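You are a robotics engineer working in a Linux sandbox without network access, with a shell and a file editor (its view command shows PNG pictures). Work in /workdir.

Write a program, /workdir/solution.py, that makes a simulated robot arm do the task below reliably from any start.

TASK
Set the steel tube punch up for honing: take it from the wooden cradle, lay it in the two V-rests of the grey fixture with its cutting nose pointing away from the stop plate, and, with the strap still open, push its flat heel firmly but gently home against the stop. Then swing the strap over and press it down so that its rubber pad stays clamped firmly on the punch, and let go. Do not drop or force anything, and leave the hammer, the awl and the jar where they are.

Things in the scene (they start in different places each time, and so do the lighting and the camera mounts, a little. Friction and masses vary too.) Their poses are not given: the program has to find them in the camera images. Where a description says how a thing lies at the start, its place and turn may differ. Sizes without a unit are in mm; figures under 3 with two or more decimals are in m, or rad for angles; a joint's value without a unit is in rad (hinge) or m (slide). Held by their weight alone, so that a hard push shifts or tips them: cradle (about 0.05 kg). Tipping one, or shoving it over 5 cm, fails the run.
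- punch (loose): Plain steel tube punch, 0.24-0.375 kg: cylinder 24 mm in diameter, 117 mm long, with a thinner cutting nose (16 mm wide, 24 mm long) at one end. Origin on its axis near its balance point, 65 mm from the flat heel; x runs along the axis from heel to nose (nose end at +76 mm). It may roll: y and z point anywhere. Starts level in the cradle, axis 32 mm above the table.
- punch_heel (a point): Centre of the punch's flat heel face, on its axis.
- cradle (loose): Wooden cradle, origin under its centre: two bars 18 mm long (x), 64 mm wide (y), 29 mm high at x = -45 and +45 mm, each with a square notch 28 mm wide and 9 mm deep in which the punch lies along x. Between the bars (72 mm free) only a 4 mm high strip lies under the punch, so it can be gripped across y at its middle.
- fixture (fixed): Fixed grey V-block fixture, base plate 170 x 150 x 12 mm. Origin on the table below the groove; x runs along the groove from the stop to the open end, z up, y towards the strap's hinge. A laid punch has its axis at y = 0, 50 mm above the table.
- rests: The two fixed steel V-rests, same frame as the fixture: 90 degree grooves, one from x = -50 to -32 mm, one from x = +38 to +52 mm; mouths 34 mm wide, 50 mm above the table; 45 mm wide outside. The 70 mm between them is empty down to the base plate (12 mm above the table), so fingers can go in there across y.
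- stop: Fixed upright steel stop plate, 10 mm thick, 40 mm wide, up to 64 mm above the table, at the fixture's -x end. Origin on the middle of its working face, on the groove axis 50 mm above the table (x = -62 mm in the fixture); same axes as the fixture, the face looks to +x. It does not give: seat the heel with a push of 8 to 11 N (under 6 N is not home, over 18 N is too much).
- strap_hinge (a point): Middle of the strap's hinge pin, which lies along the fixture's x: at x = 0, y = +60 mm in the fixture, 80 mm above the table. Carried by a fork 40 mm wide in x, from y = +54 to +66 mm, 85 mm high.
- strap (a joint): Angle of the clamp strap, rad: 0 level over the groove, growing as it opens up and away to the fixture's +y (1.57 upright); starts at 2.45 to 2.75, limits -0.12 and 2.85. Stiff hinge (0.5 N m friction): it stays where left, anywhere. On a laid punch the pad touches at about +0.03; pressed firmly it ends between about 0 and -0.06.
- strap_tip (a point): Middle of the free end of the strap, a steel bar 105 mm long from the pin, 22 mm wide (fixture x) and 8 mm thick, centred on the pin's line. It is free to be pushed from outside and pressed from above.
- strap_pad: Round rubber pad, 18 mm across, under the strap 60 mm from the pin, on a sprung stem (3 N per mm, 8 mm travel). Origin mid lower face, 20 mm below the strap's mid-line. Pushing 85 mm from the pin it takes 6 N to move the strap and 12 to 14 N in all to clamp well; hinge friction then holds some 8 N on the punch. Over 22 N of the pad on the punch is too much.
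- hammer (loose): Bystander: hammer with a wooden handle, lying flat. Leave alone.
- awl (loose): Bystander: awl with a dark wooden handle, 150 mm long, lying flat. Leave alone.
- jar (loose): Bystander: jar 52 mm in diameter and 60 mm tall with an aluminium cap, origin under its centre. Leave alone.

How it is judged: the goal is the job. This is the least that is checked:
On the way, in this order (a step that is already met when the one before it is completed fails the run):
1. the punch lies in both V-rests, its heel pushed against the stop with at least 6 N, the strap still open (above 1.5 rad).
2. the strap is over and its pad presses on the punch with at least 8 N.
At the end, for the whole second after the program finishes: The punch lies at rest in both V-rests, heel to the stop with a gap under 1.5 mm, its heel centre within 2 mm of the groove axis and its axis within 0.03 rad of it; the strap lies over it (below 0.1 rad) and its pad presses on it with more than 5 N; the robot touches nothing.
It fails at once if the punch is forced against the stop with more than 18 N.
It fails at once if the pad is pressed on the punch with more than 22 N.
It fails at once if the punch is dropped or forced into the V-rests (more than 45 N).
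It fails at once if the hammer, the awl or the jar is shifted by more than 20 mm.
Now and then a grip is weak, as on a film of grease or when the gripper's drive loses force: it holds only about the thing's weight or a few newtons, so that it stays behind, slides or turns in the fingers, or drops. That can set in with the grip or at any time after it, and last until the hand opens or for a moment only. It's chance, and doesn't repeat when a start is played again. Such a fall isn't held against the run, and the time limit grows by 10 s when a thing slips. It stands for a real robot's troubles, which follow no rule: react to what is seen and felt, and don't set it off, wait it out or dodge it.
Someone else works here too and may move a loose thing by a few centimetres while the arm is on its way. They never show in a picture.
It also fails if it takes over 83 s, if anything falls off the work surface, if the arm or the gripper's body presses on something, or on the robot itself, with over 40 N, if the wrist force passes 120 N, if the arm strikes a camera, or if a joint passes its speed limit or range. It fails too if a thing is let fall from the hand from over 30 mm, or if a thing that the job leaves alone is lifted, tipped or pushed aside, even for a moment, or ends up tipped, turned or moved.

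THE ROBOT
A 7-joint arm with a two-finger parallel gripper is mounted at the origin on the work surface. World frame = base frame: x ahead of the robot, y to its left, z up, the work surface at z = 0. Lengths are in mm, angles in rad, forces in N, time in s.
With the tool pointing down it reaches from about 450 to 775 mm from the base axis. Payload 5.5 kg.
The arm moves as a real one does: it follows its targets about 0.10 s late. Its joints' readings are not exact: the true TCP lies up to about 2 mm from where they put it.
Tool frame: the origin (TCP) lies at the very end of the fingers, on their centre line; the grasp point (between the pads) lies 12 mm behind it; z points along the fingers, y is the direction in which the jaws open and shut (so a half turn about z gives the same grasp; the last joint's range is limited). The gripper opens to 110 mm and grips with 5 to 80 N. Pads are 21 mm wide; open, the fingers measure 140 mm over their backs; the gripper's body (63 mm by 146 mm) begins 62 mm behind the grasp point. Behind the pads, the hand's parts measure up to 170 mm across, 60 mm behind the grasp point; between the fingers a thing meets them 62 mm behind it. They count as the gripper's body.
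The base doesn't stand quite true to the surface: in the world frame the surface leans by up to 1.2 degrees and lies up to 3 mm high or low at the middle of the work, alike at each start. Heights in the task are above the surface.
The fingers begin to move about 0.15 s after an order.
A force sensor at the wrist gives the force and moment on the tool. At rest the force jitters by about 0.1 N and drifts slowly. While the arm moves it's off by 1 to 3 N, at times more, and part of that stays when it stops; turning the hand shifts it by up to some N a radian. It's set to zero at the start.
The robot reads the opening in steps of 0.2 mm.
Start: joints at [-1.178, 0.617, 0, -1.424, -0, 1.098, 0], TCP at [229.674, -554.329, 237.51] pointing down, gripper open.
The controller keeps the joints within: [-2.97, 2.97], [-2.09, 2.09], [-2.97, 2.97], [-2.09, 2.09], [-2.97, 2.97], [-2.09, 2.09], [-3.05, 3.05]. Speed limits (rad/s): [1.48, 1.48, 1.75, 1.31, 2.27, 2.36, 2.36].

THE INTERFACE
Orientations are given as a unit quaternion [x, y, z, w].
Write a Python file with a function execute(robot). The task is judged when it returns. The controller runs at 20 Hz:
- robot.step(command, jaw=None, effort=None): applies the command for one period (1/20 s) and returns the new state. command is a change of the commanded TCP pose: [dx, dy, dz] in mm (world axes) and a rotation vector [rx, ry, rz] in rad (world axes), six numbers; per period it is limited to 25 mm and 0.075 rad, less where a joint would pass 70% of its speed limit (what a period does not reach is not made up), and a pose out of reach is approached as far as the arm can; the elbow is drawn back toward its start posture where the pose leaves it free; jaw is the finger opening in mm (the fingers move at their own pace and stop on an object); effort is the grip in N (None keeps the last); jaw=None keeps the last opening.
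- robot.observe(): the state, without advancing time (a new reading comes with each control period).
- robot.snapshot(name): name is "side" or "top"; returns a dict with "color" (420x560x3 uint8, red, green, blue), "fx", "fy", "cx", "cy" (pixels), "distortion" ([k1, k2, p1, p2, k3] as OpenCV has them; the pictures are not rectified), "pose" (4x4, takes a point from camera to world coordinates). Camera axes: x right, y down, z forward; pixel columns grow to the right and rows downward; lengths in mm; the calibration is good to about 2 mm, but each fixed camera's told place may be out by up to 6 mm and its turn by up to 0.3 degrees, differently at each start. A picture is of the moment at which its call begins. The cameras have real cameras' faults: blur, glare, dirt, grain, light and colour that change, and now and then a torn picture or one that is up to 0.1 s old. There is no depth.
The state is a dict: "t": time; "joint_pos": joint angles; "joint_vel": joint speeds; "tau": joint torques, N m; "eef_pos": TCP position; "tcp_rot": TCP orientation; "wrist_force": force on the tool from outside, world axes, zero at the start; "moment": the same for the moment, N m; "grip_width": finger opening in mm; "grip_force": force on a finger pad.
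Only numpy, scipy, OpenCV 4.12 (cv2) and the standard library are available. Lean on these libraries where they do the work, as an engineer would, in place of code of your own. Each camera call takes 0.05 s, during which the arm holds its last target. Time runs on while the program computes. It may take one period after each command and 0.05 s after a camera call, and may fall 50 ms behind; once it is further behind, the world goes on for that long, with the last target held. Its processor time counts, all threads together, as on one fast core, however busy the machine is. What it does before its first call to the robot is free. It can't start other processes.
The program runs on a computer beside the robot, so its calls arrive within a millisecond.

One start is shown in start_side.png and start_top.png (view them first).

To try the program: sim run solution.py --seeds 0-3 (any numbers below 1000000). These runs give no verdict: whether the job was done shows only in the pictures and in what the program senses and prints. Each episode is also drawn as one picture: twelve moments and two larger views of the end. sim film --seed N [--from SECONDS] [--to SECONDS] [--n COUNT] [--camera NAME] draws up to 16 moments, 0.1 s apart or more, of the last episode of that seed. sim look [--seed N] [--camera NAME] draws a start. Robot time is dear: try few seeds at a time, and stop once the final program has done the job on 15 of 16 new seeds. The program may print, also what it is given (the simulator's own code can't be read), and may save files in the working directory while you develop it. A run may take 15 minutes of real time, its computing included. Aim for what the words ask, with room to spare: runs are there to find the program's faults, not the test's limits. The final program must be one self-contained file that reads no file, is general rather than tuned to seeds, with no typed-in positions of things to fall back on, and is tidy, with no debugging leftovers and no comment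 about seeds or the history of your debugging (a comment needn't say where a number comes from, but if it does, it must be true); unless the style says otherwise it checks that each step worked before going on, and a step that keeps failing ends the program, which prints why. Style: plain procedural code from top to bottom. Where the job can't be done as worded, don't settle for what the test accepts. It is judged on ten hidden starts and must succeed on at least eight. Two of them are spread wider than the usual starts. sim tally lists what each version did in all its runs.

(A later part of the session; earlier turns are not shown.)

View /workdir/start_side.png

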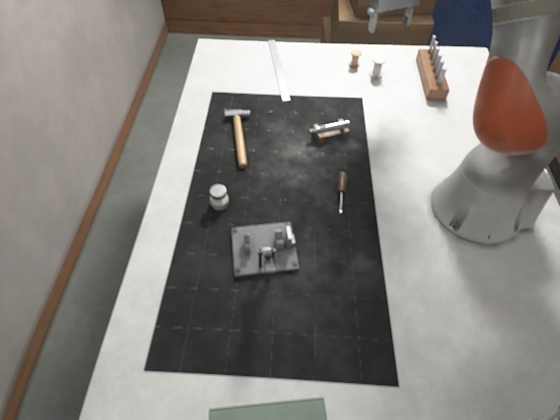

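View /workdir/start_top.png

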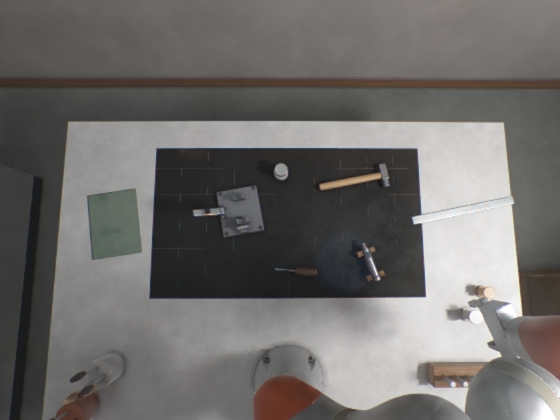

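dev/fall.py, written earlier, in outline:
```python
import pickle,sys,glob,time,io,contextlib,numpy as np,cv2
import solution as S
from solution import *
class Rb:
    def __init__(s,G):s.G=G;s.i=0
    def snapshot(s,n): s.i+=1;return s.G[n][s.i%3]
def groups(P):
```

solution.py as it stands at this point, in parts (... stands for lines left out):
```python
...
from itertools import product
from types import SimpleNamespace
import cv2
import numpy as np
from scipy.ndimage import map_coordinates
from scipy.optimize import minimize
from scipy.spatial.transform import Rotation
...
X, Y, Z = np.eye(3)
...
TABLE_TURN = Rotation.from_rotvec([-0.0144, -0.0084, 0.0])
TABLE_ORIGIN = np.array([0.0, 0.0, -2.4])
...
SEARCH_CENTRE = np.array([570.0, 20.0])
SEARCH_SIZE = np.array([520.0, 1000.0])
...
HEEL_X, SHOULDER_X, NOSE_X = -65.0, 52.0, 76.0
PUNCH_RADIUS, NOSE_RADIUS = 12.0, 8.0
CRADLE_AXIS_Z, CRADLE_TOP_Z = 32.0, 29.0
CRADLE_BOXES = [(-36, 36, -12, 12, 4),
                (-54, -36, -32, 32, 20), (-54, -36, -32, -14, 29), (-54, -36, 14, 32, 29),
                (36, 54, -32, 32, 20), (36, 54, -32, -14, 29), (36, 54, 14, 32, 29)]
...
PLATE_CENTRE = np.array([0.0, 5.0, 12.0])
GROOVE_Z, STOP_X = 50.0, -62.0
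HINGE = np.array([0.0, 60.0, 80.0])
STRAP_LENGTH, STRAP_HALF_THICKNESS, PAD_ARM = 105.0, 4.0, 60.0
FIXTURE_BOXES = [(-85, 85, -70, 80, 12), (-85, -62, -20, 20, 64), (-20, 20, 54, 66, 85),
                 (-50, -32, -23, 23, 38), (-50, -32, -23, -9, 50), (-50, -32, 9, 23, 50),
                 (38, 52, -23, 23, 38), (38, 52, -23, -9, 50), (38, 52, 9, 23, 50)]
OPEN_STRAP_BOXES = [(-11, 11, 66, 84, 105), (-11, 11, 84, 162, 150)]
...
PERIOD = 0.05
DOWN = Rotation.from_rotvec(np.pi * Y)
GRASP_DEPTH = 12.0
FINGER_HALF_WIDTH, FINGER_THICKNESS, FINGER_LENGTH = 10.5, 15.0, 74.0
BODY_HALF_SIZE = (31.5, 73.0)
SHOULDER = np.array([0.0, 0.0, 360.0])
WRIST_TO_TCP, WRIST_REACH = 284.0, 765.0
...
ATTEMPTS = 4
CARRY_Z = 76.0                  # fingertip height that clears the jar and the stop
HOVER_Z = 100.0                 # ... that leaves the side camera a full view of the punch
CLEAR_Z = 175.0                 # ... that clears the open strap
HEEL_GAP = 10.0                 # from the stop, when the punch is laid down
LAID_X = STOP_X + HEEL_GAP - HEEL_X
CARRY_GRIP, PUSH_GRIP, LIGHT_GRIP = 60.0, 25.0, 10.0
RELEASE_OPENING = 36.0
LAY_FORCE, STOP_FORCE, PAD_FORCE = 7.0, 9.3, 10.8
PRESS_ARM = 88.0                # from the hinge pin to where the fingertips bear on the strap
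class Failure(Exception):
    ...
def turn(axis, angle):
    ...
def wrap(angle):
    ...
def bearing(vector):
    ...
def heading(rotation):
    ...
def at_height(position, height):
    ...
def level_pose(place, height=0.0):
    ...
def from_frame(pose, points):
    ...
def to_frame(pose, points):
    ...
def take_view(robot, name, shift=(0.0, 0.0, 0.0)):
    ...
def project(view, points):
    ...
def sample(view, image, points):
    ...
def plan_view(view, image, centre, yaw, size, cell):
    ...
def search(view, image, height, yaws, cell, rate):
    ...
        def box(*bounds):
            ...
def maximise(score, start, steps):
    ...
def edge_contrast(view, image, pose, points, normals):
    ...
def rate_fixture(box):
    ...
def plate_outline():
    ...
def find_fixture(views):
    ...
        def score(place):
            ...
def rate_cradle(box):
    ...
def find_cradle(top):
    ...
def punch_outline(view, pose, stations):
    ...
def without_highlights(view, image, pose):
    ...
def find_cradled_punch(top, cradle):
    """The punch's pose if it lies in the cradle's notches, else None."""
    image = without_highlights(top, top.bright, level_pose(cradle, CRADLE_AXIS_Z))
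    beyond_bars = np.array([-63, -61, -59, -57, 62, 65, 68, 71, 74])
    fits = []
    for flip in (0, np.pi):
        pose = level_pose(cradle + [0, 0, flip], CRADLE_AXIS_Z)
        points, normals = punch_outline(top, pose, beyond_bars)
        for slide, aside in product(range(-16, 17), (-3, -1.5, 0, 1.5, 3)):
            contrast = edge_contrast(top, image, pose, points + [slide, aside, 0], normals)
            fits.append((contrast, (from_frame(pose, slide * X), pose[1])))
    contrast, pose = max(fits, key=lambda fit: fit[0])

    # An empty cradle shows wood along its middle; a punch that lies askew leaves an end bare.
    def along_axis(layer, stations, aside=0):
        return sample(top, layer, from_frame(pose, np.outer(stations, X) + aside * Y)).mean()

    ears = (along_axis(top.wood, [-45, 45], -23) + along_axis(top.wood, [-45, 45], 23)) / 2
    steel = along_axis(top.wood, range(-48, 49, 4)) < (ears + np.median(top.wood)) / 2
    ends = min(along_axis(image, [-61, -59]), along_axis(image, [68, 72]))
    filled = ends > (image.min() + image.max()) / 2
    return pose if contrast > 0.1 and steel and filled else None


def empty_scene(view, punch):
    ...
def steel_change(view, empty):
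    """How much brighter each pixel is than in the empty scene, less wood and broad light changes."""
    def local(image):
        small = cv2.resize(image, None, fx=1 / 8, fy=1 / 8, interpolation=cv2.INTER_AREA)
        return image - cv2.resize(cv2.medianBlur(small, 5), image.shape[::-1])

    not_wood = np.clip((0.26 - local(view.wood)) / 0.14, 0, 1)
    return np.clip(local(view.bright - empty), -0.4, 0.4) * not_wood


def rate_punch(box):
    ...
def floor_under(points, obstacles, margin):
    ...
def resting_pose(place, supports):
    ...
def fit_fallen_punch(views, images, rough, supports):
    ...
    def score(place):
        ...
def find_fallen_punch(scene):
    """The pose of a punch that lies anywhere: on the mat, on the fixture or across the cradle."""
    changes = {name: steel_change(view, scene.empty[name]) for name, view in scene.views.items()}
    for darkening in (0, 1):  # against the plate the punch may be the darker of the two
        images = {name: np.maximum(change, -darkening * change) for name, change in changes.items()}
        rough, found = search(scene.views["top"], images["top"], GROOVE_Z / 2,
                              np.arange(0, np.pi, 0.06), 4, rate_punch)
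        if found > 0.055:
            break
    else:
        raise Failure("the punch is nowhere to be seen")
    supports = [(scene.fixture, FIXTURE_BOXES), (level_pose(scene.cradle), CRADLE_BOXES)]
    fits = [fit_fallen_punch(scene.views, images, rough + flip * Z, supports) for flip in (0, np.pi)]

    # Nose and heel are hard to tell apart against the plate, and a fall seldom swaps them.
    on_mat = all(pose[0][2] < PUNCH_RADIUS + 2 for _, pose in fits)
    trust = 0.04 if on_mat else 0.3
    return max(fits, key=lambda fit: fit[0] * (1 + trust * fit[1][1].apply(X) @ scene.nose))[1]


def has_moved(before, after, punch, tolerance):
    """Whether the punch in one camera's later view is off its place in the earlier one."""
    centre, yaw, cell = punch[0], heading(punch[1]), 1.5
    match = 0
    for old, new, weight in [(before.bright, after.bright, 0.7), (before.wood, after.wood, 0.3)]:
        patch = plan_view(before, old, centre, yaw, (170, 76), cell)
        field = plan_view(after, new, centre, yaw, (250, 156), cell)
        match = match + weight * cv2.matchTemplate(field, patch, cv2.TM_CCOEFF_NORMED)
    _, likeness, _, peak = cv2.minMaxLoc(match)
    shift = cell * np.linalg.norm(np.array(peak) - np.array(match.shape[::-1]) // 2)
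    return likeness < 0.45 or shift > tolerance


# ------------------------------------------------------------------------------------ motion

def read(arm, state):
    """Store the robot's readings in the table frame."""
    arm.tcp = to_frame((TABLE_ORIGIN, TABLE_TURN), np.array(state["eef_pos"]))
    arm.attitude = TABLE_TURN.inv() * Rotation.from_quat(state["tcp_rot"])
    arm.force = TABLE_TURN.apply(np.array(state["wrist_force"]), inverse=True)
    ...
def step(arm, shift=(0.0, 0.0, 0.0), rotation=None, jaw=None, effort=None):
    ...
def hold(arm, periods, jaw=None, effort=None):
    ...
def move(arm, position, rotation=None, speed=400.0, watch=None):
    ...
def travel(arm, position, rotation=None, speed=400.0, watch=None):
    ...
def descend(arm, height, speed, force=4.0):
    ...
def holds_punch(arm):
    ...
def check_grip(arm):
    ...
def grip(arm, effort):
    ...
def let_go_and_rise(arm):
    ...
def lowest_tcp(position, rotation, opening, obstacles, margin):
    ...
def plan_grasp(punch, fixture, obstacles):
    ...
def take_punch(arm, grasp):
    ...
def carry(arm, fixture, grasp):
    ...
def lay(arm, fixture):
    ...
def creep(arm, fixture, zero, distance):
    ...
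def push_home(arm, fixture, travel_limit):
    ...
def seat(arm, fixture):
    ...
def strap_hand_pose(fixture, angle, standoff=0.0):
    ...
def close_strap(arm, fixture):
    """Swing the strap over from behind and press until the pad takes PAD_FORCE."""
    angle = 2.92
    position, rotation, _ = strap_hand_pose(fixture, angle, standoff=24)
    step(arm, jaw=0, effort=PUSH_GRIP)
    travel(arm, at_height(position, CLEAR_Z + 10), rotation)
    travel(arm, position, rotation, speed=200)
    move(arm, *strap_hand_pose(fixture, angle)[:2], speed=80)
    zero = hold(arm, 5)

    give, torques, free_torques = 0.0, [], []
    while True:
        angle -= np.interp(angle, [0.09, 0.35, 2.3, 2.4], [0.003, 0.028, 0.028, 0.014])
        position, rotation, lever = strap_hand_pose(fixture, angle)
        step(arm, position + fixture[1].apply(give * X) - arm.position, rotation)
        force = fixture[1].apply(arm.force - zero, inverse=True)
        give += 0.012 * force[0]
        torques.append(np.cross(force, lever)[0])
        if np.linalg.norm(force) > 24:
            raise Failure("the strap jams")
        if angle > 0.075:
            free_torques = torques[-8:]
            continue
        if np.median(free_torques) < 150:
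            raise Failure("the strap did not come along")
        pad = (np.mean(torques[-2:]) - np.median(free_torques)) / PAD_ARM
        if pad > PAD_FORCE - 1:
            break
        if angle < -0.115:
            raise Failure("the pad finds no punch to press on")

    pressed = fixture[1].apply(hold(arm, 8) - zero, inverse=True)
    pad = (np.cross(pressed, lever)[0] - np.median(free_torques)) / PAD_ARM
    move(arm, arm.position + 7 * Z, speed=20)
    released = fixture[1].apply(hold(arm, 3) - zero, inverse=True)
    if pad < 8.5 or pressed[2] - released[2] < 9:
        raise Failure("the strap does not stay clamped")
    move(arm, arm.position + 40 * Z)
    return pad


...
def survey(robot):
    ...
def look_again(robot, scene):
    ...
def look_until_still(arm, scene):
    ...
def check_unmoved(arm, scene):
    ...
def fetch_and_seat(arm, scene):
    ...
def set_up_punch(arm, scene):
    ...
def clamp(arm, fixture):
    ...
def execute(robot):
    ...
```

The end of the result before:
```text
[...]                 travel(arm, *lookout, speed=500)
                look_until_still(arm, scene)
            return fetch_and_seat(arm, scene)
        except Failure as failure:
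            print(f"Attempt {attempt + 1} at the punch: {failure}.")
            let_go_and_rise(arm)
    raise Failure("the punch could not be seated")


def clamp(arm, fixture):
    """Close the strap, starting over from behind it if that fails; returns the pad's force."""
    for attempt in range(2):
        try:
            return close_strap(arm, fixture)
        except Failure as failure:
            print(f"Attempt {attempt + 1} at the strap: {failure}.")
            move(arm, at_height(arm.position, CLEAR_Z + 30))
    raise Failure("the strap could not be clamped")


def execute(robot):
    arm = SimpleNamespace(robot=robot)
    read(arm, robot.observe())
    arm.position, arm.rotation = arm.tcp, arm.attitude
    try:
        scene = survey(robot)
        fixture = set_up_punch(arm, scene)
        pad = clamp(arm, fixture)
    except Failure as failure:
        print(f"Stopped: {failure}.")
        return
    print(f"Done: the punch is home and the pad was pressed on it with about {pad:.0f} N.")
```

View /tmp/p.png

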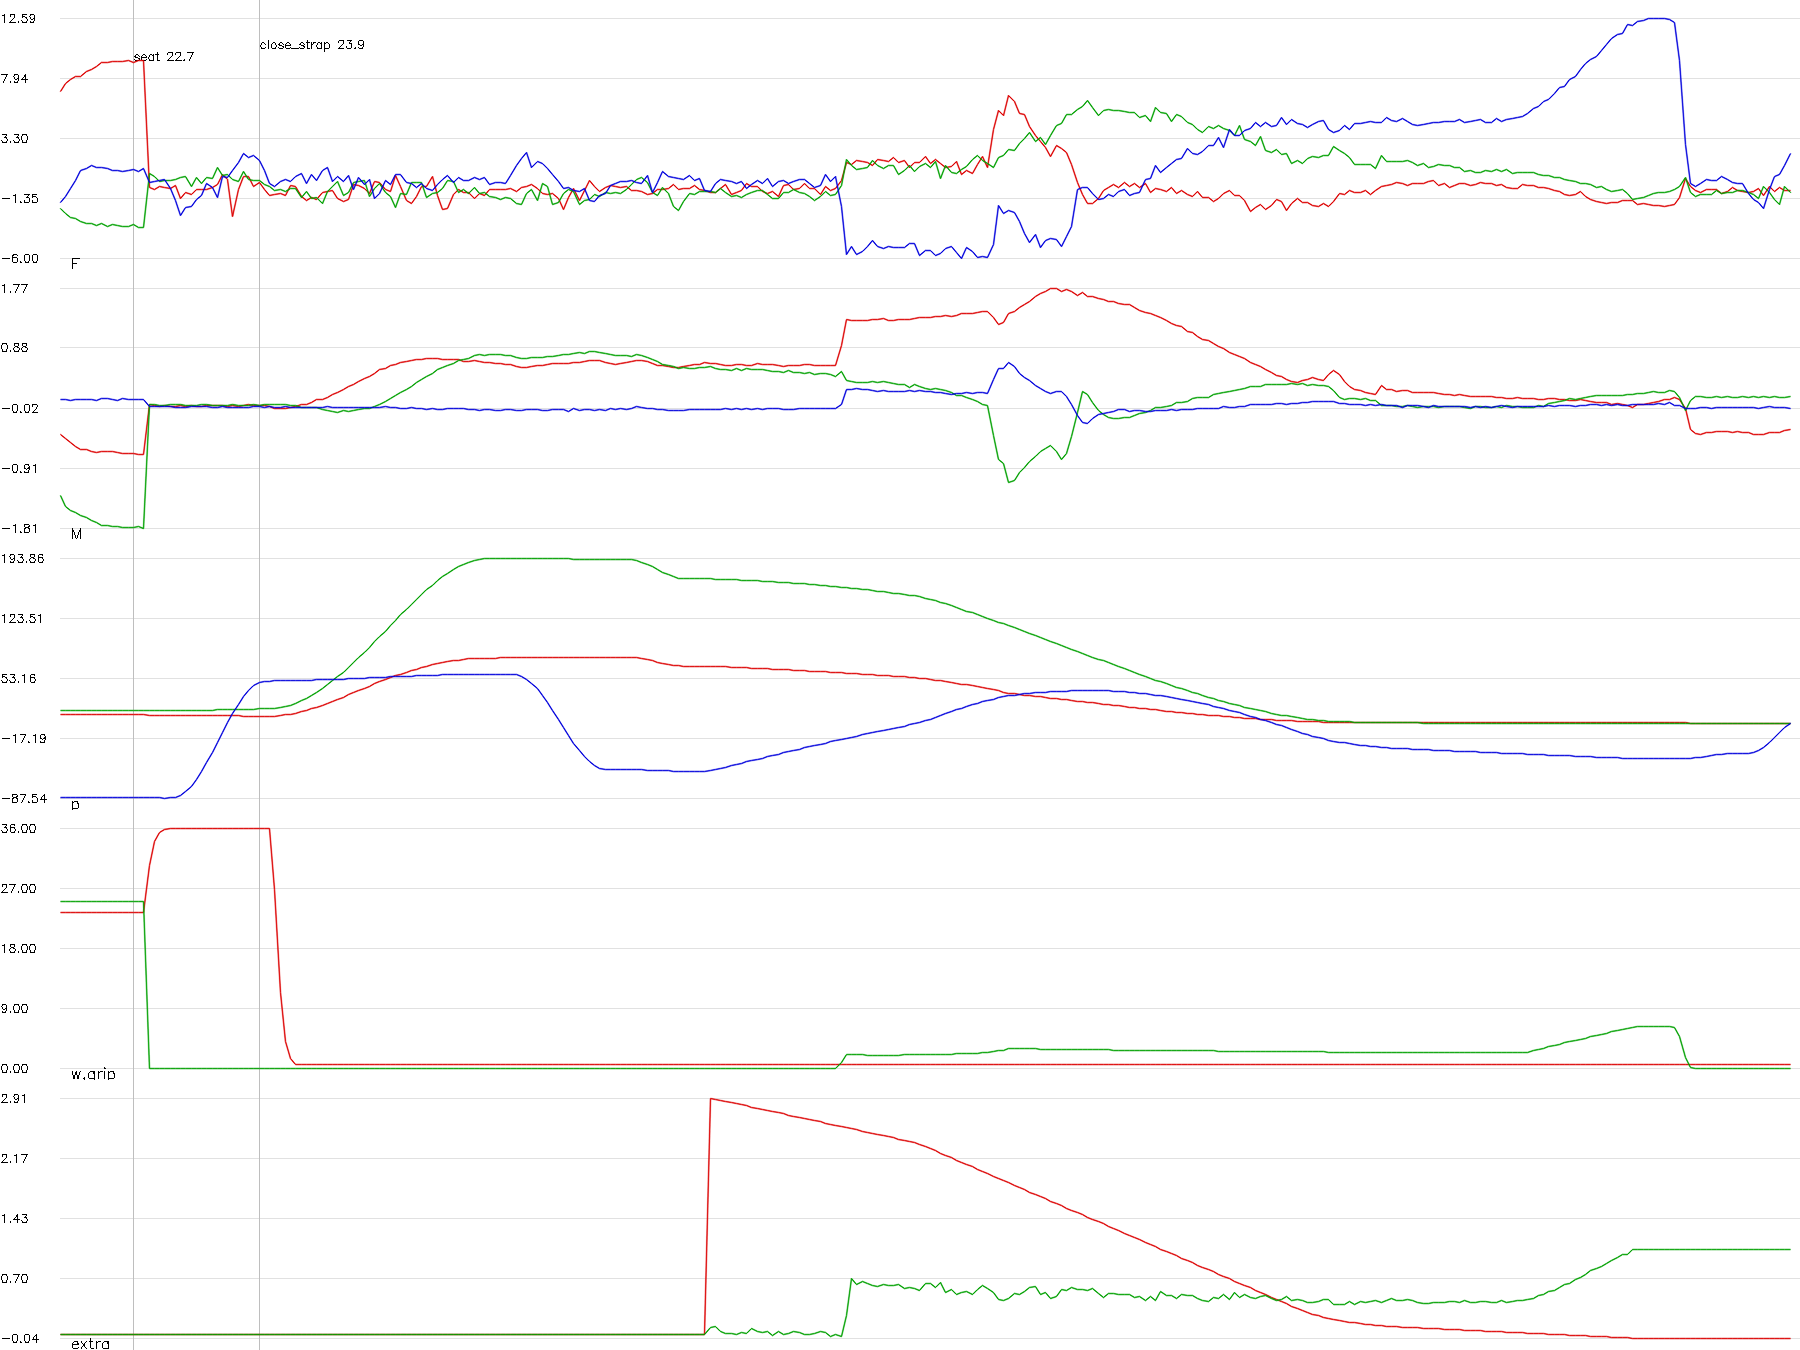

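```bash
cd /workdir; cat > dev/com.py <<'E'
import sys;sys.path[:0]=['.','dev']
from fall import *
from scipy.spatial.transform import Rotation as Ro
O=[]
for f in sorted(glob.glob('logs/*.pkl')):
    try:L,P=pickle.load(open(f,'rb'))
    except Exception: continue
    T=[l['tag'] for l in L];out=[]
    for i in range(1,len(L)):
        if T[i]=='carry' and T[i-1]=='take_punch':
            j=max(k for k in range(1,i) if T[k]=='grip' and T[k-1]!='grip')
            m=lambda a,b,k:np.mean([l[k] for l in L[a:b]],0)
            dM=m(i-3,i,'moment')-m(j+1,j+4,'moment');dF=m(i-3,i,'wrist_force')-m(j+1,j+4,'wrist_force')
            R=Ro.from_quat(L[i]['tcp_rot']);out.append(round(1000*dM@R.apply(Y)/dF[2],1))
    print(f,out)
    s=[p['color'] for t,n,p in P if n=='side'];d=np.abs(cv2.GaussianBlur(s[0].astype('f4')-s[-1],(0,0),1)).max(2)
    O.append(np.clip(d[60:330,140:420]*3,0,255).astype('u1'))
O+=[O[0]*0]*(-len(O)%7);cv2.imwrite('/tmp/a.png',np.vstack([np.hstack(O[i:i+7]) for i in range(0,len(O),7)]))
E
python3 dev/com.py
```

View /tmp/a.png

```text
logs/399131.pkl [1.5]
logs/402215.pkl [-6.6]
logs/403244.pkl [-4.7]
logs/406887.pkl [0.9]
logs/409096.pkl [7.9, 6.8]
logs/409593.pkl [-1.9, 1.7]
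logs/409712.pkl [1.2]
logs/412236.pkl [-6.5]
logs/412545.pkl [5.7]
logs/413100.pkl [-0.8]
logs/413106.pkl [-3.4]
logs/413604.pkl [6.8]
logs/419878.pkl [-1.3]
logs/421854.pkl [5.6, 3.3]
logs/422844.pkl [0.2, -17.1]
logs/424285.pkl [-1.4]
logs/424863.pkl [-3.5]
logs/426626.pkl [2.9]
logs/433387.pkl [-0.0, -70.4]
logs/434131.pkl [-2.9]
logs/434198.pkl [2.4]
logs/434542.pkl [-3.0]
logs/435793.pkl [6.9, -3.3]
logs/436451.pkl [1.7, -0.6]
logs/438675.pkl [-7.1]
logs/438942.pkl [-3.6]
logs/439382.pkl [-0.8]
logs/440301.pkl [-0.4, -0.7]
```

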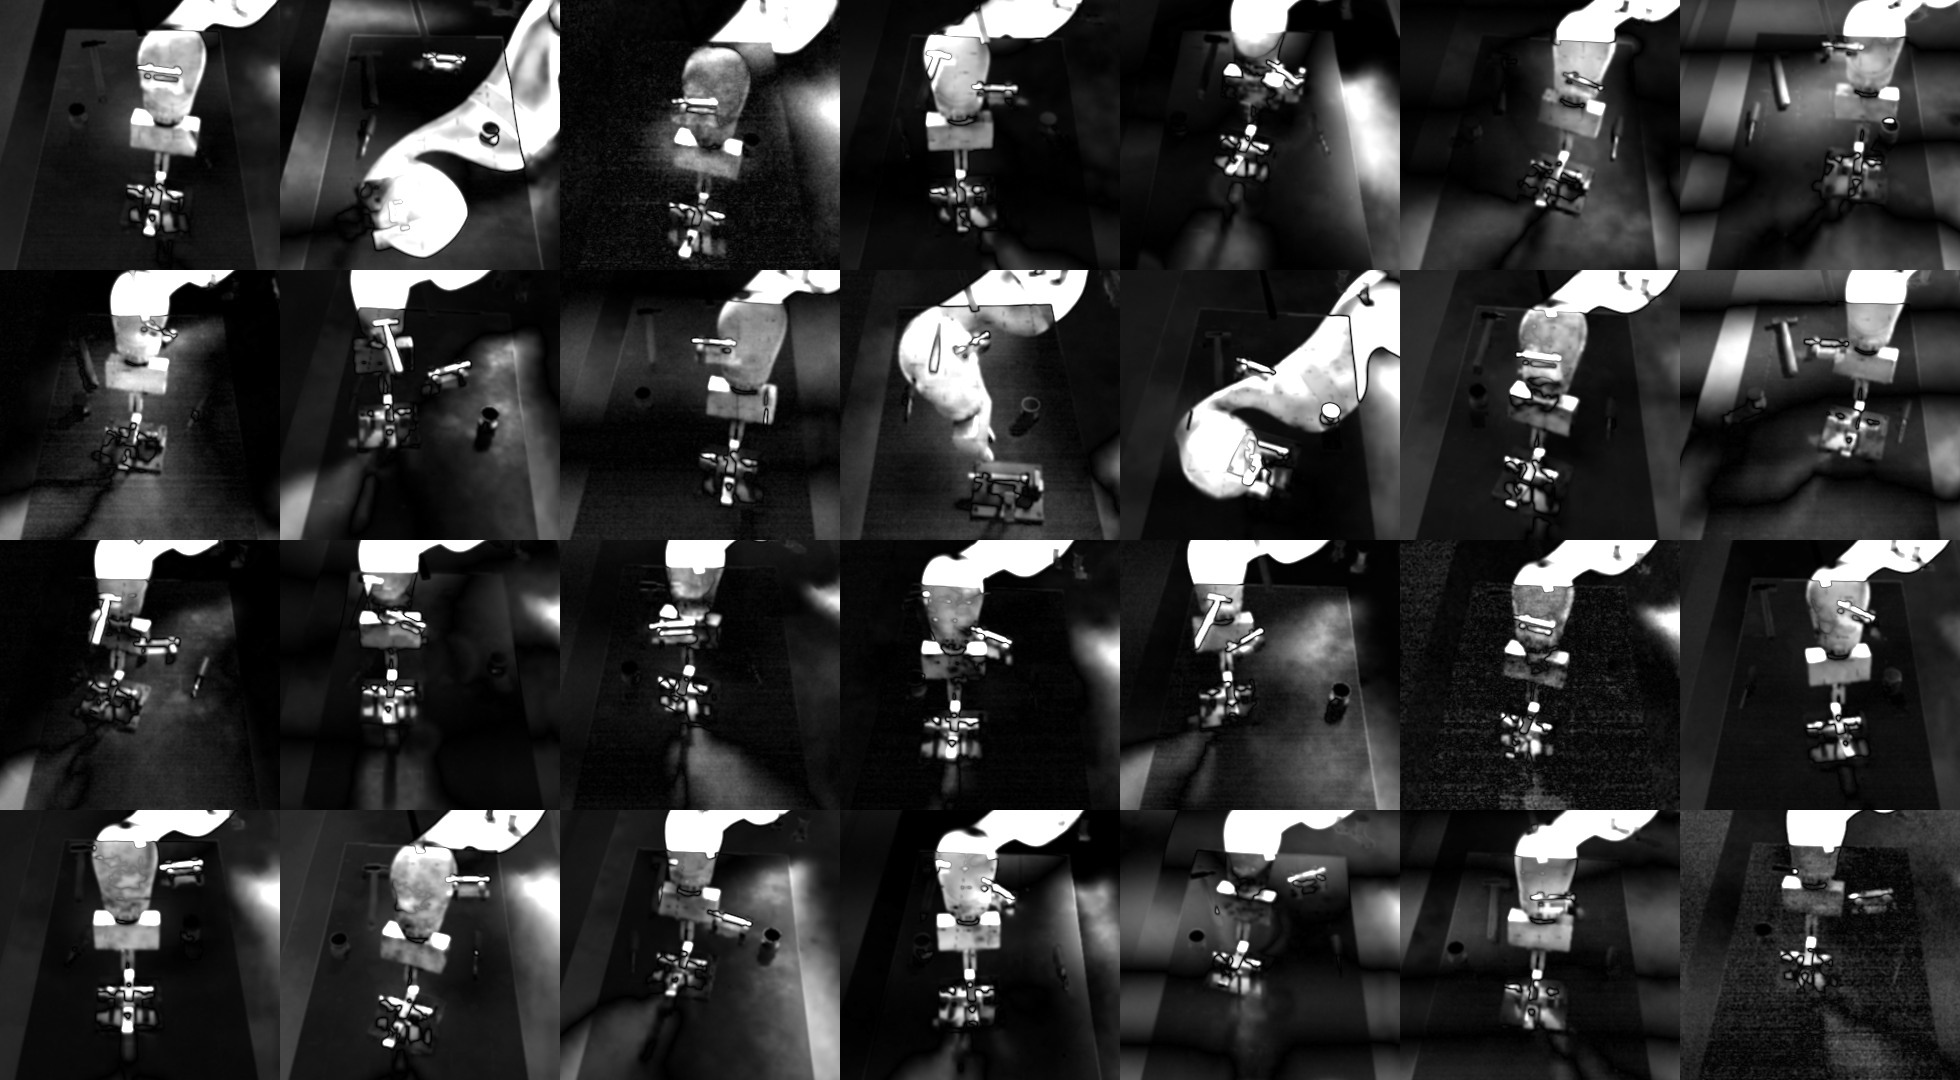

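```bash
cd /workdir; python3 - <<'E'
s=open('solution.py').read()
def rep(a,b):
    global s
    assert s.count(a)==1,a
    s=s.replace(a,b)
i=s.index('def has_moved');j=s.index('# ------------------------------------------------------------------------------------ motion')
s=s[:i]+'''def match_views(before, after, punch, width):
    """How far a strip along the punch has shifted, and its likeness there and at its old place."""
    centre, yaw, cell = punch[0], heading(punch[1]), 1.5
    match = 0
    for old, new, weight in [(before.bright, after.bright, 0.7), (before.wood, after.wood, 0.3)]:
        patch = plan_view(before, old, centre, yaw, (170, width), cell)
        field = plan_view(after, new, centre, yaw, (250, width + 80), cell)
        match = match + weight * cv2.matchTemplate(field, patch, cv2.TM_CCOEFF_NORMED)
    _, likeness, _, (column, row) = cv2.minMaxLoc(match)
    middle = tuple(side // 2 for side in match.shape)
    return cell * np.hypot(row - middle[0], column - middle[1]), likeness, match[middle]


def has_moved(before, after, punch, tolerance):
    """Whether the punch has left its place between two views, with or without what is around it."""
    shift, likeness, _ = match_views(before, after, punch, 76)
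    slide, best, in_place = match_views(before, after, punch, 20)
    return likeness < 0.45 or shift > tolerance or (slide > 8 and best > in_place + 0.15)


'''+s[j:]
rep('"""How much brighter each pixel is than in the empty scene, less wood and broad light changes."""','"""Each pixel\'s brightening since the empty scene, less wood and broad changes of light."""')
rep('''    fits = [fit_fallen_punch(scene.views, images, rough + flip * Z, supports) for flip in (0, np.pi)]''','''    fits = [fit_fallen_punch(scene.views, images, rough + flip * Z, supports)
            for flip in (0, np.pi)]''')
rep('''        if pad > PAD_FORCE - 1:
''','''        if pad > PAD_FORCE - 1:  # the lagging arm adds the rest
''')
rep('''    ends = min(''','''    ends = min(''')
rep('''    # An empty cradle shows wood along its middle; a punch that lies askew leaves an end bare.
    def along_axis(layer, stations, aside=0):
        return sample(top, layer, from_frame(pose, np.outer(stations, X) + aside * Y)).mean()

''','''    def along_axis(layer, stations, aside=0):
        return sample(top, layer, from_frame(pose, np.outer(stations, X) + aside * Y)).mean()

    # An empty cradle shows wood along its middle; a punch that lies askew leaves an end bare.
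''')
open('solution.py','w').write(s)
E
cat > dev/mv.py <<'E'
import sys;sys.path[:0]=['.','dev']
from fall import *
import copy
for f in sorted(glob.glob('logs/*.pkl')):
    try:L,P=pickle.load(open(f,'rb'));sc=survey(Rb(groups(P)[0][1]))
    except Exception: continue
    S_=[p for t,n,p in P if n=='side' and 1.5<t<5.6];r=[]
    for i in range(0,len(S_)-2,3):
        v=take_view(Rb({'side':S_[i:i+3]}),'side',sc.shifts['side']);r+=[np.array(match_views(sc.views['side'],v,sc.punch,20)),has_moved(sc.views['side'],v,sc.punch,5)]
        if i==0:
            w=copy.copy(v);d=np.diff(project(v,from_frame(sc.punch,[[0,0,0],[22,0,0]])),axis=0)[0]
            m=np.zeros(v.bright.shape,'u1');cv2.fillConvexPoly(m,cv2.convexHull(project(v,from_frame(sc.punch,list(product((-70,102),(-9,9),(-9,9))))).round().astype('i4')),1)
            for k in('bright','wood'): setattr(w,k,np.where(m,cv2.warpAffine(getattr(v,k),np.float32([[1,0,d[0]],[0,1,d[1]]]),(560,420)),getattr(v,k)))
            syn=has_moved(sc.views['side'],w,sc.punch,5)
    print(f,*r,'slid:',syn)
E
python3 dev/mv.py; awk 'length>100{print FILENAME": "FNR}' solution.py; sed -n '/^def steel_change/,/^def plan_grasp/p' solution.py
```

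```text
logs/399131.pkl [0.   0.99 0.99] False slid: True
logs/402215.pkl [0. 1. 1.] False slid: True
logs/403244.pkl [0.   0.99 0.99] False slid: True
logs/406887.pkl [0.   0.99 0.99] False [1.5  0.83 0.82] False slid: True
logs/409096.pkl [0.   0.98 0.98] False slid: True
logs/409593.pkl [2.12 0.95 0.94] False slid: True
logs/409712.pkl [1.5  0.97 0.97] False [0.   0.82 0.82] False slid: True
logs/412236.pkl [0.   0.91 0.91] False slid: True
logs/412545.pkl [0.   0.96 0.96] False slid: True
logs/413100.pkl [0.   0.98 0.98] False [0.  0.8 0.8] False slid: True
logs/413106.pkl [2.12 0.96 0.96] False slid: True
logs/413604.pkl [0.   0.99 0.99] False slid: True
logs/419878.pkl [0. 1. 1.] False [1.5  0.71 0.7 ] False slid: True
logs/421854.pkl [0. 1. 1.] False slid: True
logs/422844.pkl [1.5  0.93 0.92] False [2.12 0.68 0.67] False slid: True
logs/424285.pkl [0.   0.98 0.98] False [0.   0.81 0.81] False slid: True
logs/424863.pkl [0.   0.99 0.99] False [0.   0.78 0.78] False slid: True
logs/426626.pkl [0.   0.99 0.99] False slid: True
logs/433387.pkl [0.   0.99 0.99] False slid: True
logs/434131.pkl [0.   0.93 0.93] False [2.12 0.53 0.5 ] False slid: True
logs/434198.pkl [0.   0.98 0.98] False slid: True
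logs/434542.pkl [0. 1. 1.] False [1.5  0.82 0.82] False slid: True
logs/435793.pkl [0.   0.99 0.99] False slid: True
logs/436451.pkl [1.5  0.98 0.98] False slid: True
logs/438675.pkl [0.   0.99 0.99] False [1.5 0.8 0.8] False slid: True
logs/438942.pkl [0.   0.99 0.99] False slid: True
logs/439382.pkl [0.   0.98 0.98] False slid: True
logs/440301.pkl [0.   0.99 0.99] False [0.  0.9 0.9] False slid: True
def steel_change(view, empty):
    """Each pixel's brightening since the empty scene, less wood and broad changes of light."""
    def local(image):
        small = cv2.resize(image, None, fx=1 / 8, fy=1 / 8, interpolation=cv2.INTER_AREA)
        return image - cv2.resize(cv2.medianBlur(small, 5), image.shape[::-1])

    not_wood = np.clip((0.26 - local(view.wood)) / 0.14, 0, 1)
    return np.clip(local(view.bright - empty), -0.4, 0.4) * not_wood


def rate_punch(box):
    """A bar filled along its whole length, with nothing beside it."""
    parts = [box(x, x + 32, -8, 8) for x in (-64, -32, 0, 32)]
    beside = box(-64, 64, 18, 30) + box(-64, 64, -30, -18)
    return (np.minimum.reduce(parts) + sum(parts) / 4 - beside) / 2


def floor_under(points, obstacles, margin):
    """Height of what stands under each point; obstacles are (pose, boxes) pairs."""
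    floor = np.zeros(len(points))
    for pose, boxes in obstacles:
        x, y, _ = to_frame(pose, points).T
        for x0, x1, y0, y1, top in boxes:
            over = (x > x0 - margin) & (x < x1 + margin) & (y > y0 - margin) & (y < y1 + margin)
            floor[over] = np.maximum(floor[over], top)
    return floor


def resting_pose(place, supports):
    """The pose at this place in which the punch's balance point is lowest on its supports."""
    stations = np.linspace(HEEL_X, NOSE_X, 48)
    heights = floor_under(from_frame(level_pose(place), np.outer(stations, X)), supports, -2)
    heights += np.where(stations > SHOULDER_X, NOSE_RADIUS, PUNCH_RADIUS)
    slopes = np.linspace(-0.7, 0.7, 71)
    centre = np.max(heights - np.outer(slopes, stations), axis=1)
    best = np.argmin(centre + 4 * np.abs(slopes))
    return at_height(place, centre[best]), turn(Z, place[2]) * turn(Y, -np.arctan(slopes[best]))


def fit_fallen_punch(views, images, rough, supports):
    """Score and pose of the resting punch near a rough place, judged in both cameras.

    The outline is probed at two widths, since often only a streak of the punch stands out.
    """
    stations = np.array([-63, -60, -57, -54, *range(-48, 49, 12), 62, 65, 68, 71, 74])
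    outlines = {}
    for name, view in views.items():
        points, normals = punch_outline(view, level_pose(rough), stations)
        outlines[name] = np.vstack([points, points]), np.vstack([normals, 2 * normals])

    def score(place):
        pose = resting_pose(place, supports)
        return sum(weight * edge_contrast(views[name], images[name], pose, *outlines[name])
                   for name, weight in [("top", 1.0), ("side", 0.6)])

    offsets = turn(Z, rough[2]).apply(list(product(range(-30, 31, 5), range(-8, 9, 4), [0])))
    place, contrast = maximise(score, max(rough + offsets, key=score), np.array([3, 3, 0.05]))
    return contrast, resting_pose(place, supports)


def find_fallen_punch(scene):
    """The pose of a punch that lies anywhere: on the mat, on the fixture or across the cradle."""
    changes = {name: steel_change(view, scene.empty[name]) for name, view in scene.views.items()}
    for darkening in (0, 1):  # against the plate the punch may be the darker of the two
        images = {name: np.maximum(change, -darkening * change) for name, change in changes.items()}
        rough, found = search(scene.views["top"], images["top"], GROOVE_Z / 2,
                              np.arange(0, np.pi, 0.06), 4, rate_punch)
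        if found > 0.055:
            break
    else:
        raise Failure("the punch is nowhere to be seen")
    supports = [(scene.fixture, FIXTURE_BOXES), (level_pose(scene.cradle), CRADLE_BOXES)]
    fits = [fit_fallen_punch(scene.views, images, rough + flip * Z, supports)
            for flip in (0, np.pi)]

    # Nose and heel are hard to tell apart against the plate, and a fall seldom swaps them.
    on_mat = all(pose[0][2] < PUNCH_RADIUS + 2 for _, pose in fits)
    trust = 0.04 if on_mat else 0.3
    return max(fits, key=lambda fit: fit[0] * (1 + trust * fit[1][1].apply(X) @ scene.nose))[1]


def match_views(before, after, punch, width):
    """How far a strip along the punch has shifted, and its likeness there and at its old place."""
    centre, yaw, cell = punch[0], heading(punch[1]), 1.5
    match = 0
    for old, new, weight in [(before.bright, after.bright, 0.7), (before.wood, after.wood, 0.3)]:
        patch = plan_view(before, old, centre, yaw, (170, width), cell)
        field = plan_view(after, new, centre, yaw, (250, width + 80), cell)
        match = match + weight * cv2.matchTemplate(field, patch, cv2.TM_CCOEFF_NORMED)
    _, likeness, _, (column, row) = cv2.minMaxLoc(match)
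    middle = tuple(side // 2 for side in match.shape)
    return cell * np.hypot(row - middle[0], column - middle[1]), likeness, match[middle]


def has_moved(before, after, punch, tolerance):
    """Whether the punch has left its place between two views, with or without what is around it."""
    shift, likeness, _ = match_views(before, after, punch, 76)
    slide, best, in_place = match_views(before, after, punch, 20)
    return likeness < 0.45 or shift > tolerance or (slide > 8 and best > in_place + 0.15)


# ------------------------------------------------------------------------------------ motion

def read(arm, state):
    """Store the robot's readings in the table frame."""
    arm.tcp = to_frame((TABLE_ORIGIN, TABLE_TURN), np.array(state["eef_pos"]))
    arm.attitude = TABLE_TURN.inv() * Rotation.from_quat(state["tcp_rot"])
    arm.force = TABLE_TURN.apply(np.array(state["wrist_force"]), inverse=True)
    arm.last_joint = state["joint_pos"][-1]
    arm.width, arm.grip_force = state["grip_width"], state["grip_force"]


def step(arm, shift=(0.0, 0.0, 0.0), rotation=None, jaw=None, effort=None):
    """One control period; arm.position and arm.rotation follow the commanded pose."""
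    rotation = arm.rotation if rotation is None else rotation
    spin = (rotation * arm.rotation.inv()).as_rotvec()
    arm.position, arm.rotation = arm.position + shift, rotation
    read(arm, arm.robot.step(TABLE_TURN.apply([shift, spin]).ravel(), jaw=jaw, effort=effort))


def hold(arm, periods, jaw=None, effort=None):
    """Stand still; returns the wrist force averaged over the last periods."""
    forces = []
    for _ in range(periods):
        step(arm, jaw=jaw, effort=effort)
        forces.append(arm.force)
    return np.mean(forces[-3:], axis=0)


def move(arm, position, rotation=None, speed=400.0, watch=None):
    """Move smoothly on an arc about the base, turning the way that the last joint has room for."""
    start, start_rotation, zero = arm.position, arm.rotation, arm.force
    rotation = start_rotation if rotation is None else rotation
    sweep = bearing(position) - bearing(start)
    chord = turn(Z, -sweep).apply(position) - start
    unturned = arm.last_joint + sweep
    yaw = unturned - wrap(unturned - heading(rotation) + heading(start_rotation))
    tilt = (turn(Z, -yaw) * rotation * start_rotation.inv()).as_rotvec()
    distance = np.linalg.norm(position - start)
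    duration = max(1.5 * distance / speed, np.sqrt(distance / 200), 1.7 * abs(sweep),
                   1.2 * np.hypot(yaw, np.linalg.norm(tilt)), 1.1 * abs(sweep - yaw))
    for u in np.linspace(0, 1, int(duration / PERIOD) + 2)[1:]:
        u = u * u * (3 - 2 * u)
        step(arm, turn(Z, u * sweep).apply(start + u * chord) - arm.position,
             turn(Z, u * yaw) * Rotation.from_rotvec(u * tilt) * start_rotation)
        if np.linalg.norm(arm.force - zero) > 20 and np.linalg.norm(arm.force) > 15:
            step(arm, arm.tcp - arm.position, arm.attitude)
            raise Failure("the hand met something on its way")
        if watch:
            watch(arm)


def travel(arm, position, rotation=None, speed=400.0, watch=None):
    """A long move that makes sure of arriving: the controller drops what a period cannot reach."""
    rotation = arm.rotation if rotation is None else rotation
    for _ in range(3):
        move(arm, position, rotation, speed, watch)
        hold(arm, 5)
        arm.position, arm.rotation = arm.tcp, arm.attitude
        if (np.linalg.norm(position - arm.tcp) < 0.7
                and (rotation * arm.attitude.inv()).magnitude() < 0.005):
            return
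    raise Failure("the arm cannot reach its goal")


def descend(arm, height, speed, force=4.0):
    """Go down to height; returns False, having backed off, if something is touched first."""
    zero = hold(arm, 4)
    while arm.position[2] > height + 1e-6:
        step(arm, -Z * min(speed * PERIOD, arm.position[2] - height))
        if np.linalg.norm(arm.force - zero) > force:
            step(arm, arm.tcp + 2 * Z - arm.position)
            return False
    return True


def holds_punch(arm):
    return abs(arm.width - 2 * PUNCH_RADIUS) < 2.5


def check_grip(arm):
    if not holds_punch(arm):
        raise Failure("the punch slipped out of the fingers")


def grip(arm, effort):
    """Close on the punch, giving way to the finger that touches first; returns the force zero."""
    across = arm.rotation.apply(Y)
    for _ in range(ATTEMPTS):
        zero = hold(arm, 4)
        for jaw in np.arange(arm.width, 18, -1.4):
            push = (arm.force - zero) @ across
            give = 0.7 * np.sign(push) if abs(push) > 0.7 and arm.width > 25.5 else 0
            step(arm, give * across, jaw=jaw, effort=5)
        hold(arm, 2)
        hold(arm, 7, jaw=0, effort=effort)
        if not holds_punch(arm):
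            raise Failure(f"the fingers closed to {arm.width:.0f} mm, not on the punch")
        if arm.grip_force > 0.9 * effort:
            return zero
        print("The grip is weak; taking a fresh one.")
        hold(arm, 6, jaw=RELEASE_OPENING)
    raise Failure("the fingers do not grip firmly")


def let_go_and_rise(arm):
    """After a failed step: set down whatever is held, open the hand and rise clear."""
    hold(arm, 4)
    if arm.grip_force > 2 and arm.width > NOSE_RADIUS:
        move(arm, arm.tcp + 1.5 * Z)
        step(arm, effort=LIGHT_GRIP)
        descend(arm, 4, 20, force=LAY_FORCE)
        hold(arm, 8, jaw=RELEASE_OPENING)
    arm.position, arm.rotation = arm.tcp, arm.attitude
    move(arm, at_height(arm.position, max(arm.position[2], CLEAR_Z)))


# ------------------------------------------------------------------------ taking up the punch

def lowest_tcp(position, rotation, opening, obstacles, margin):
    """The least height at position to which the open hand can come down."""
    fingers = product(np.linspace(-1, 1, 4) * FINGER_HALF_WIDTH,
                      np.outer([-1, 1], opening / 2 + np.linspace(0, FINGER_THICKNESS, 3)).ravel(),
                      [0])
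    body = product(*(np.linspace(-half, half, 13) for half in BODY_HALF_SIZE), [-FINGER_LENGTH])
    points = from_frame((at_height(position, 0), rotation), [*fingers, *body])
    return np.max(floor_under(points, obstacles, margin) - points[:, 2]) + 3


def plan_grasp(punch, fixture, obstacles):
```

```bash
cd /workdir; python3 - <<'E'
s=open('solution.py').read()
def rep(a,b):
    global s
    assert s.count(a)==1,a
    s=s.replace(a,b)
rep('def descend(arm, height, speed, force=4.0):','def descend(arm, height, speed):')
rep('np.linalg.norm(arm.force - zero) > force:','np.linalg.norm(arm.force - zero) > 4:')
rep('''    hold(arm, 4)
    if arm.grip_force > 2 and arm.width > NOSE_RADIUS:
        move(arm, arm.tcp + 1.5 * Z)
        step(arm, effort=LIGHT_GRIP)
        descend(arm, 4, 20, force=LAY_FORCE)
        hold(arm, 8, jaw=RELEASE_OPENING)
''','''    def holding():
        return arm.grip_force > 2 and arm.width > NOSE_RADIUS

    hold(arm, 4)
    if holding():
        move(arm, arm.tcp + 1.5 * Z)
        zero = hold(arm, 4, effort=LIGHT_GRIP)
        while holding() and arm.position[2] > 4 and np.linalg.norm(arm.force - zero) < LAY_FORCE:
            step(arm, -0.6 * Z)
        step(arm, arm.tcp - arm.position)
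        hold(arm, 8, jaw=RELEASE_OPENING)
''')
open('solution.py','w').write(s)
E
awk 'length>100{print FILENAME": "FNR}' solution.py; grep -n DBG solution.py; sim run solution.py --seeds 100-107
```

```text
seed 100: ran (41.44 s, 0.19 s of it while the program computed)
  peaks (forces smoothed over 0.04 s; joint_speed as a share of its limit): {'wrist_N': 12.42, 'joint_speed': 0.46}
  printed:
    The grip is weak; taking a fresh one.
    The heel was pushed home with 9.4 N.
    Done: the punch is home and the pad was pressed on it with about 11 N.
seed 101: ran (39.74 s, 0.24 s of it while the program computed)
  peaks (forces smoothed over 0.04 s; joint_speed as a share of its limit): {'wrist_N': 12.89, 'joint_speed': 0.45}
  printed:
    The heel was pushed home with 9.5 N.
    Done: the punch is home and the pad was pressed on it with about 11 N.
seed 102: ran (40.77 s, 0.32 s of it while the program computed)
  peaks (forces smoothed over 0.04 s; joint_speed as a share of its limit): {'wrist_N': 12.61, 'joint_speed': 0.48}
  printed:
    The heel was pushed home with 9.5 N.
    Done: the punch is home and the pad was pressed on it with about 12 N.
seed 103: ran (41.43 s, 0.28 s of it while the program computed)
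  peaks (forces smoothed over 0.04 s; joint_speed as a share of its limit): {'wrist_N': 12.27, 'joint_speed': 0.4}
  printed:
    The heel was pushed home with 9.4 N.
    Done: the punch is home and the pad was pressed on it with about 11 N.
seed 104: ran (43.47 s, 0.32 s of it while the program computed)
  peaks (forces smoothed over 0.04 s; joint_speed as a share of its limit): {'wrist_N': 12.45, 'joint_speed': 0.56}
  printed:
    The heel is not home yet; taking a fresh grip.
    The grip is weak; taking a fresh one.
    The heel was pushed home with 9.4 N.
    Done: the punch is home and the pad was pressed on it with about 11 N.
seed 105: ran (40.81 s, 0.16 s of it while the program computed)
  peaks (forces smoothed over 0.04 s; joint_speed as a share of its limit): {'wrist_N': 12.57, 'joint_speed': 0.47}
  printed:
    The heel was pushed home with 9.3 N.
    Done: the punch is home and the pad was pressed on it with about 11 N.
seed 106: ran (39.91 s, 0.26 s of it while the program computed)
  peaks (forces smoothed over 0.04 s; joint_speed as a share of its limit): {'wrist_N': 12.44, 'joint_speed': 0.42}
  printed:
    The heel was pushed home with 9.4 N.
    Done: the punch is home and the pad was pressed on it with about 11 N.
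seed 107: ran (40.08 s, 0.12 s of it while the program computed)
  peaks (forces smoothed over 0.04 s; joint_speed as a share of its limit): {'wrist_N': 12.7, 'joint_speed': 0.42}
  printed:
    The heel was pushed home with 9.2 N.
    Done: the punch is home and the pad was pressed on it with about 11 N.
seed 100 drawn, picture: /workdir/pics/film_63_100.png
seed 101 drawn, picture: /workdir/pics/film_63_101.png
seed 102 drawn, picture: /workdir/pics/film_63_102.png
seed 103 drawn, picture: /workdir/pics/film_63_103.png
seed 104 drawn, picture: /workdir/pics/film_63_104.png
seed 105 drawn, picture: /workdir/pics/film_63_105.png
seed 106 drawn, picture: /workdir/pics/film_63_106.png
seed 107 drawn, picture: /workdir/pics/film_63_107.png
8 run
```

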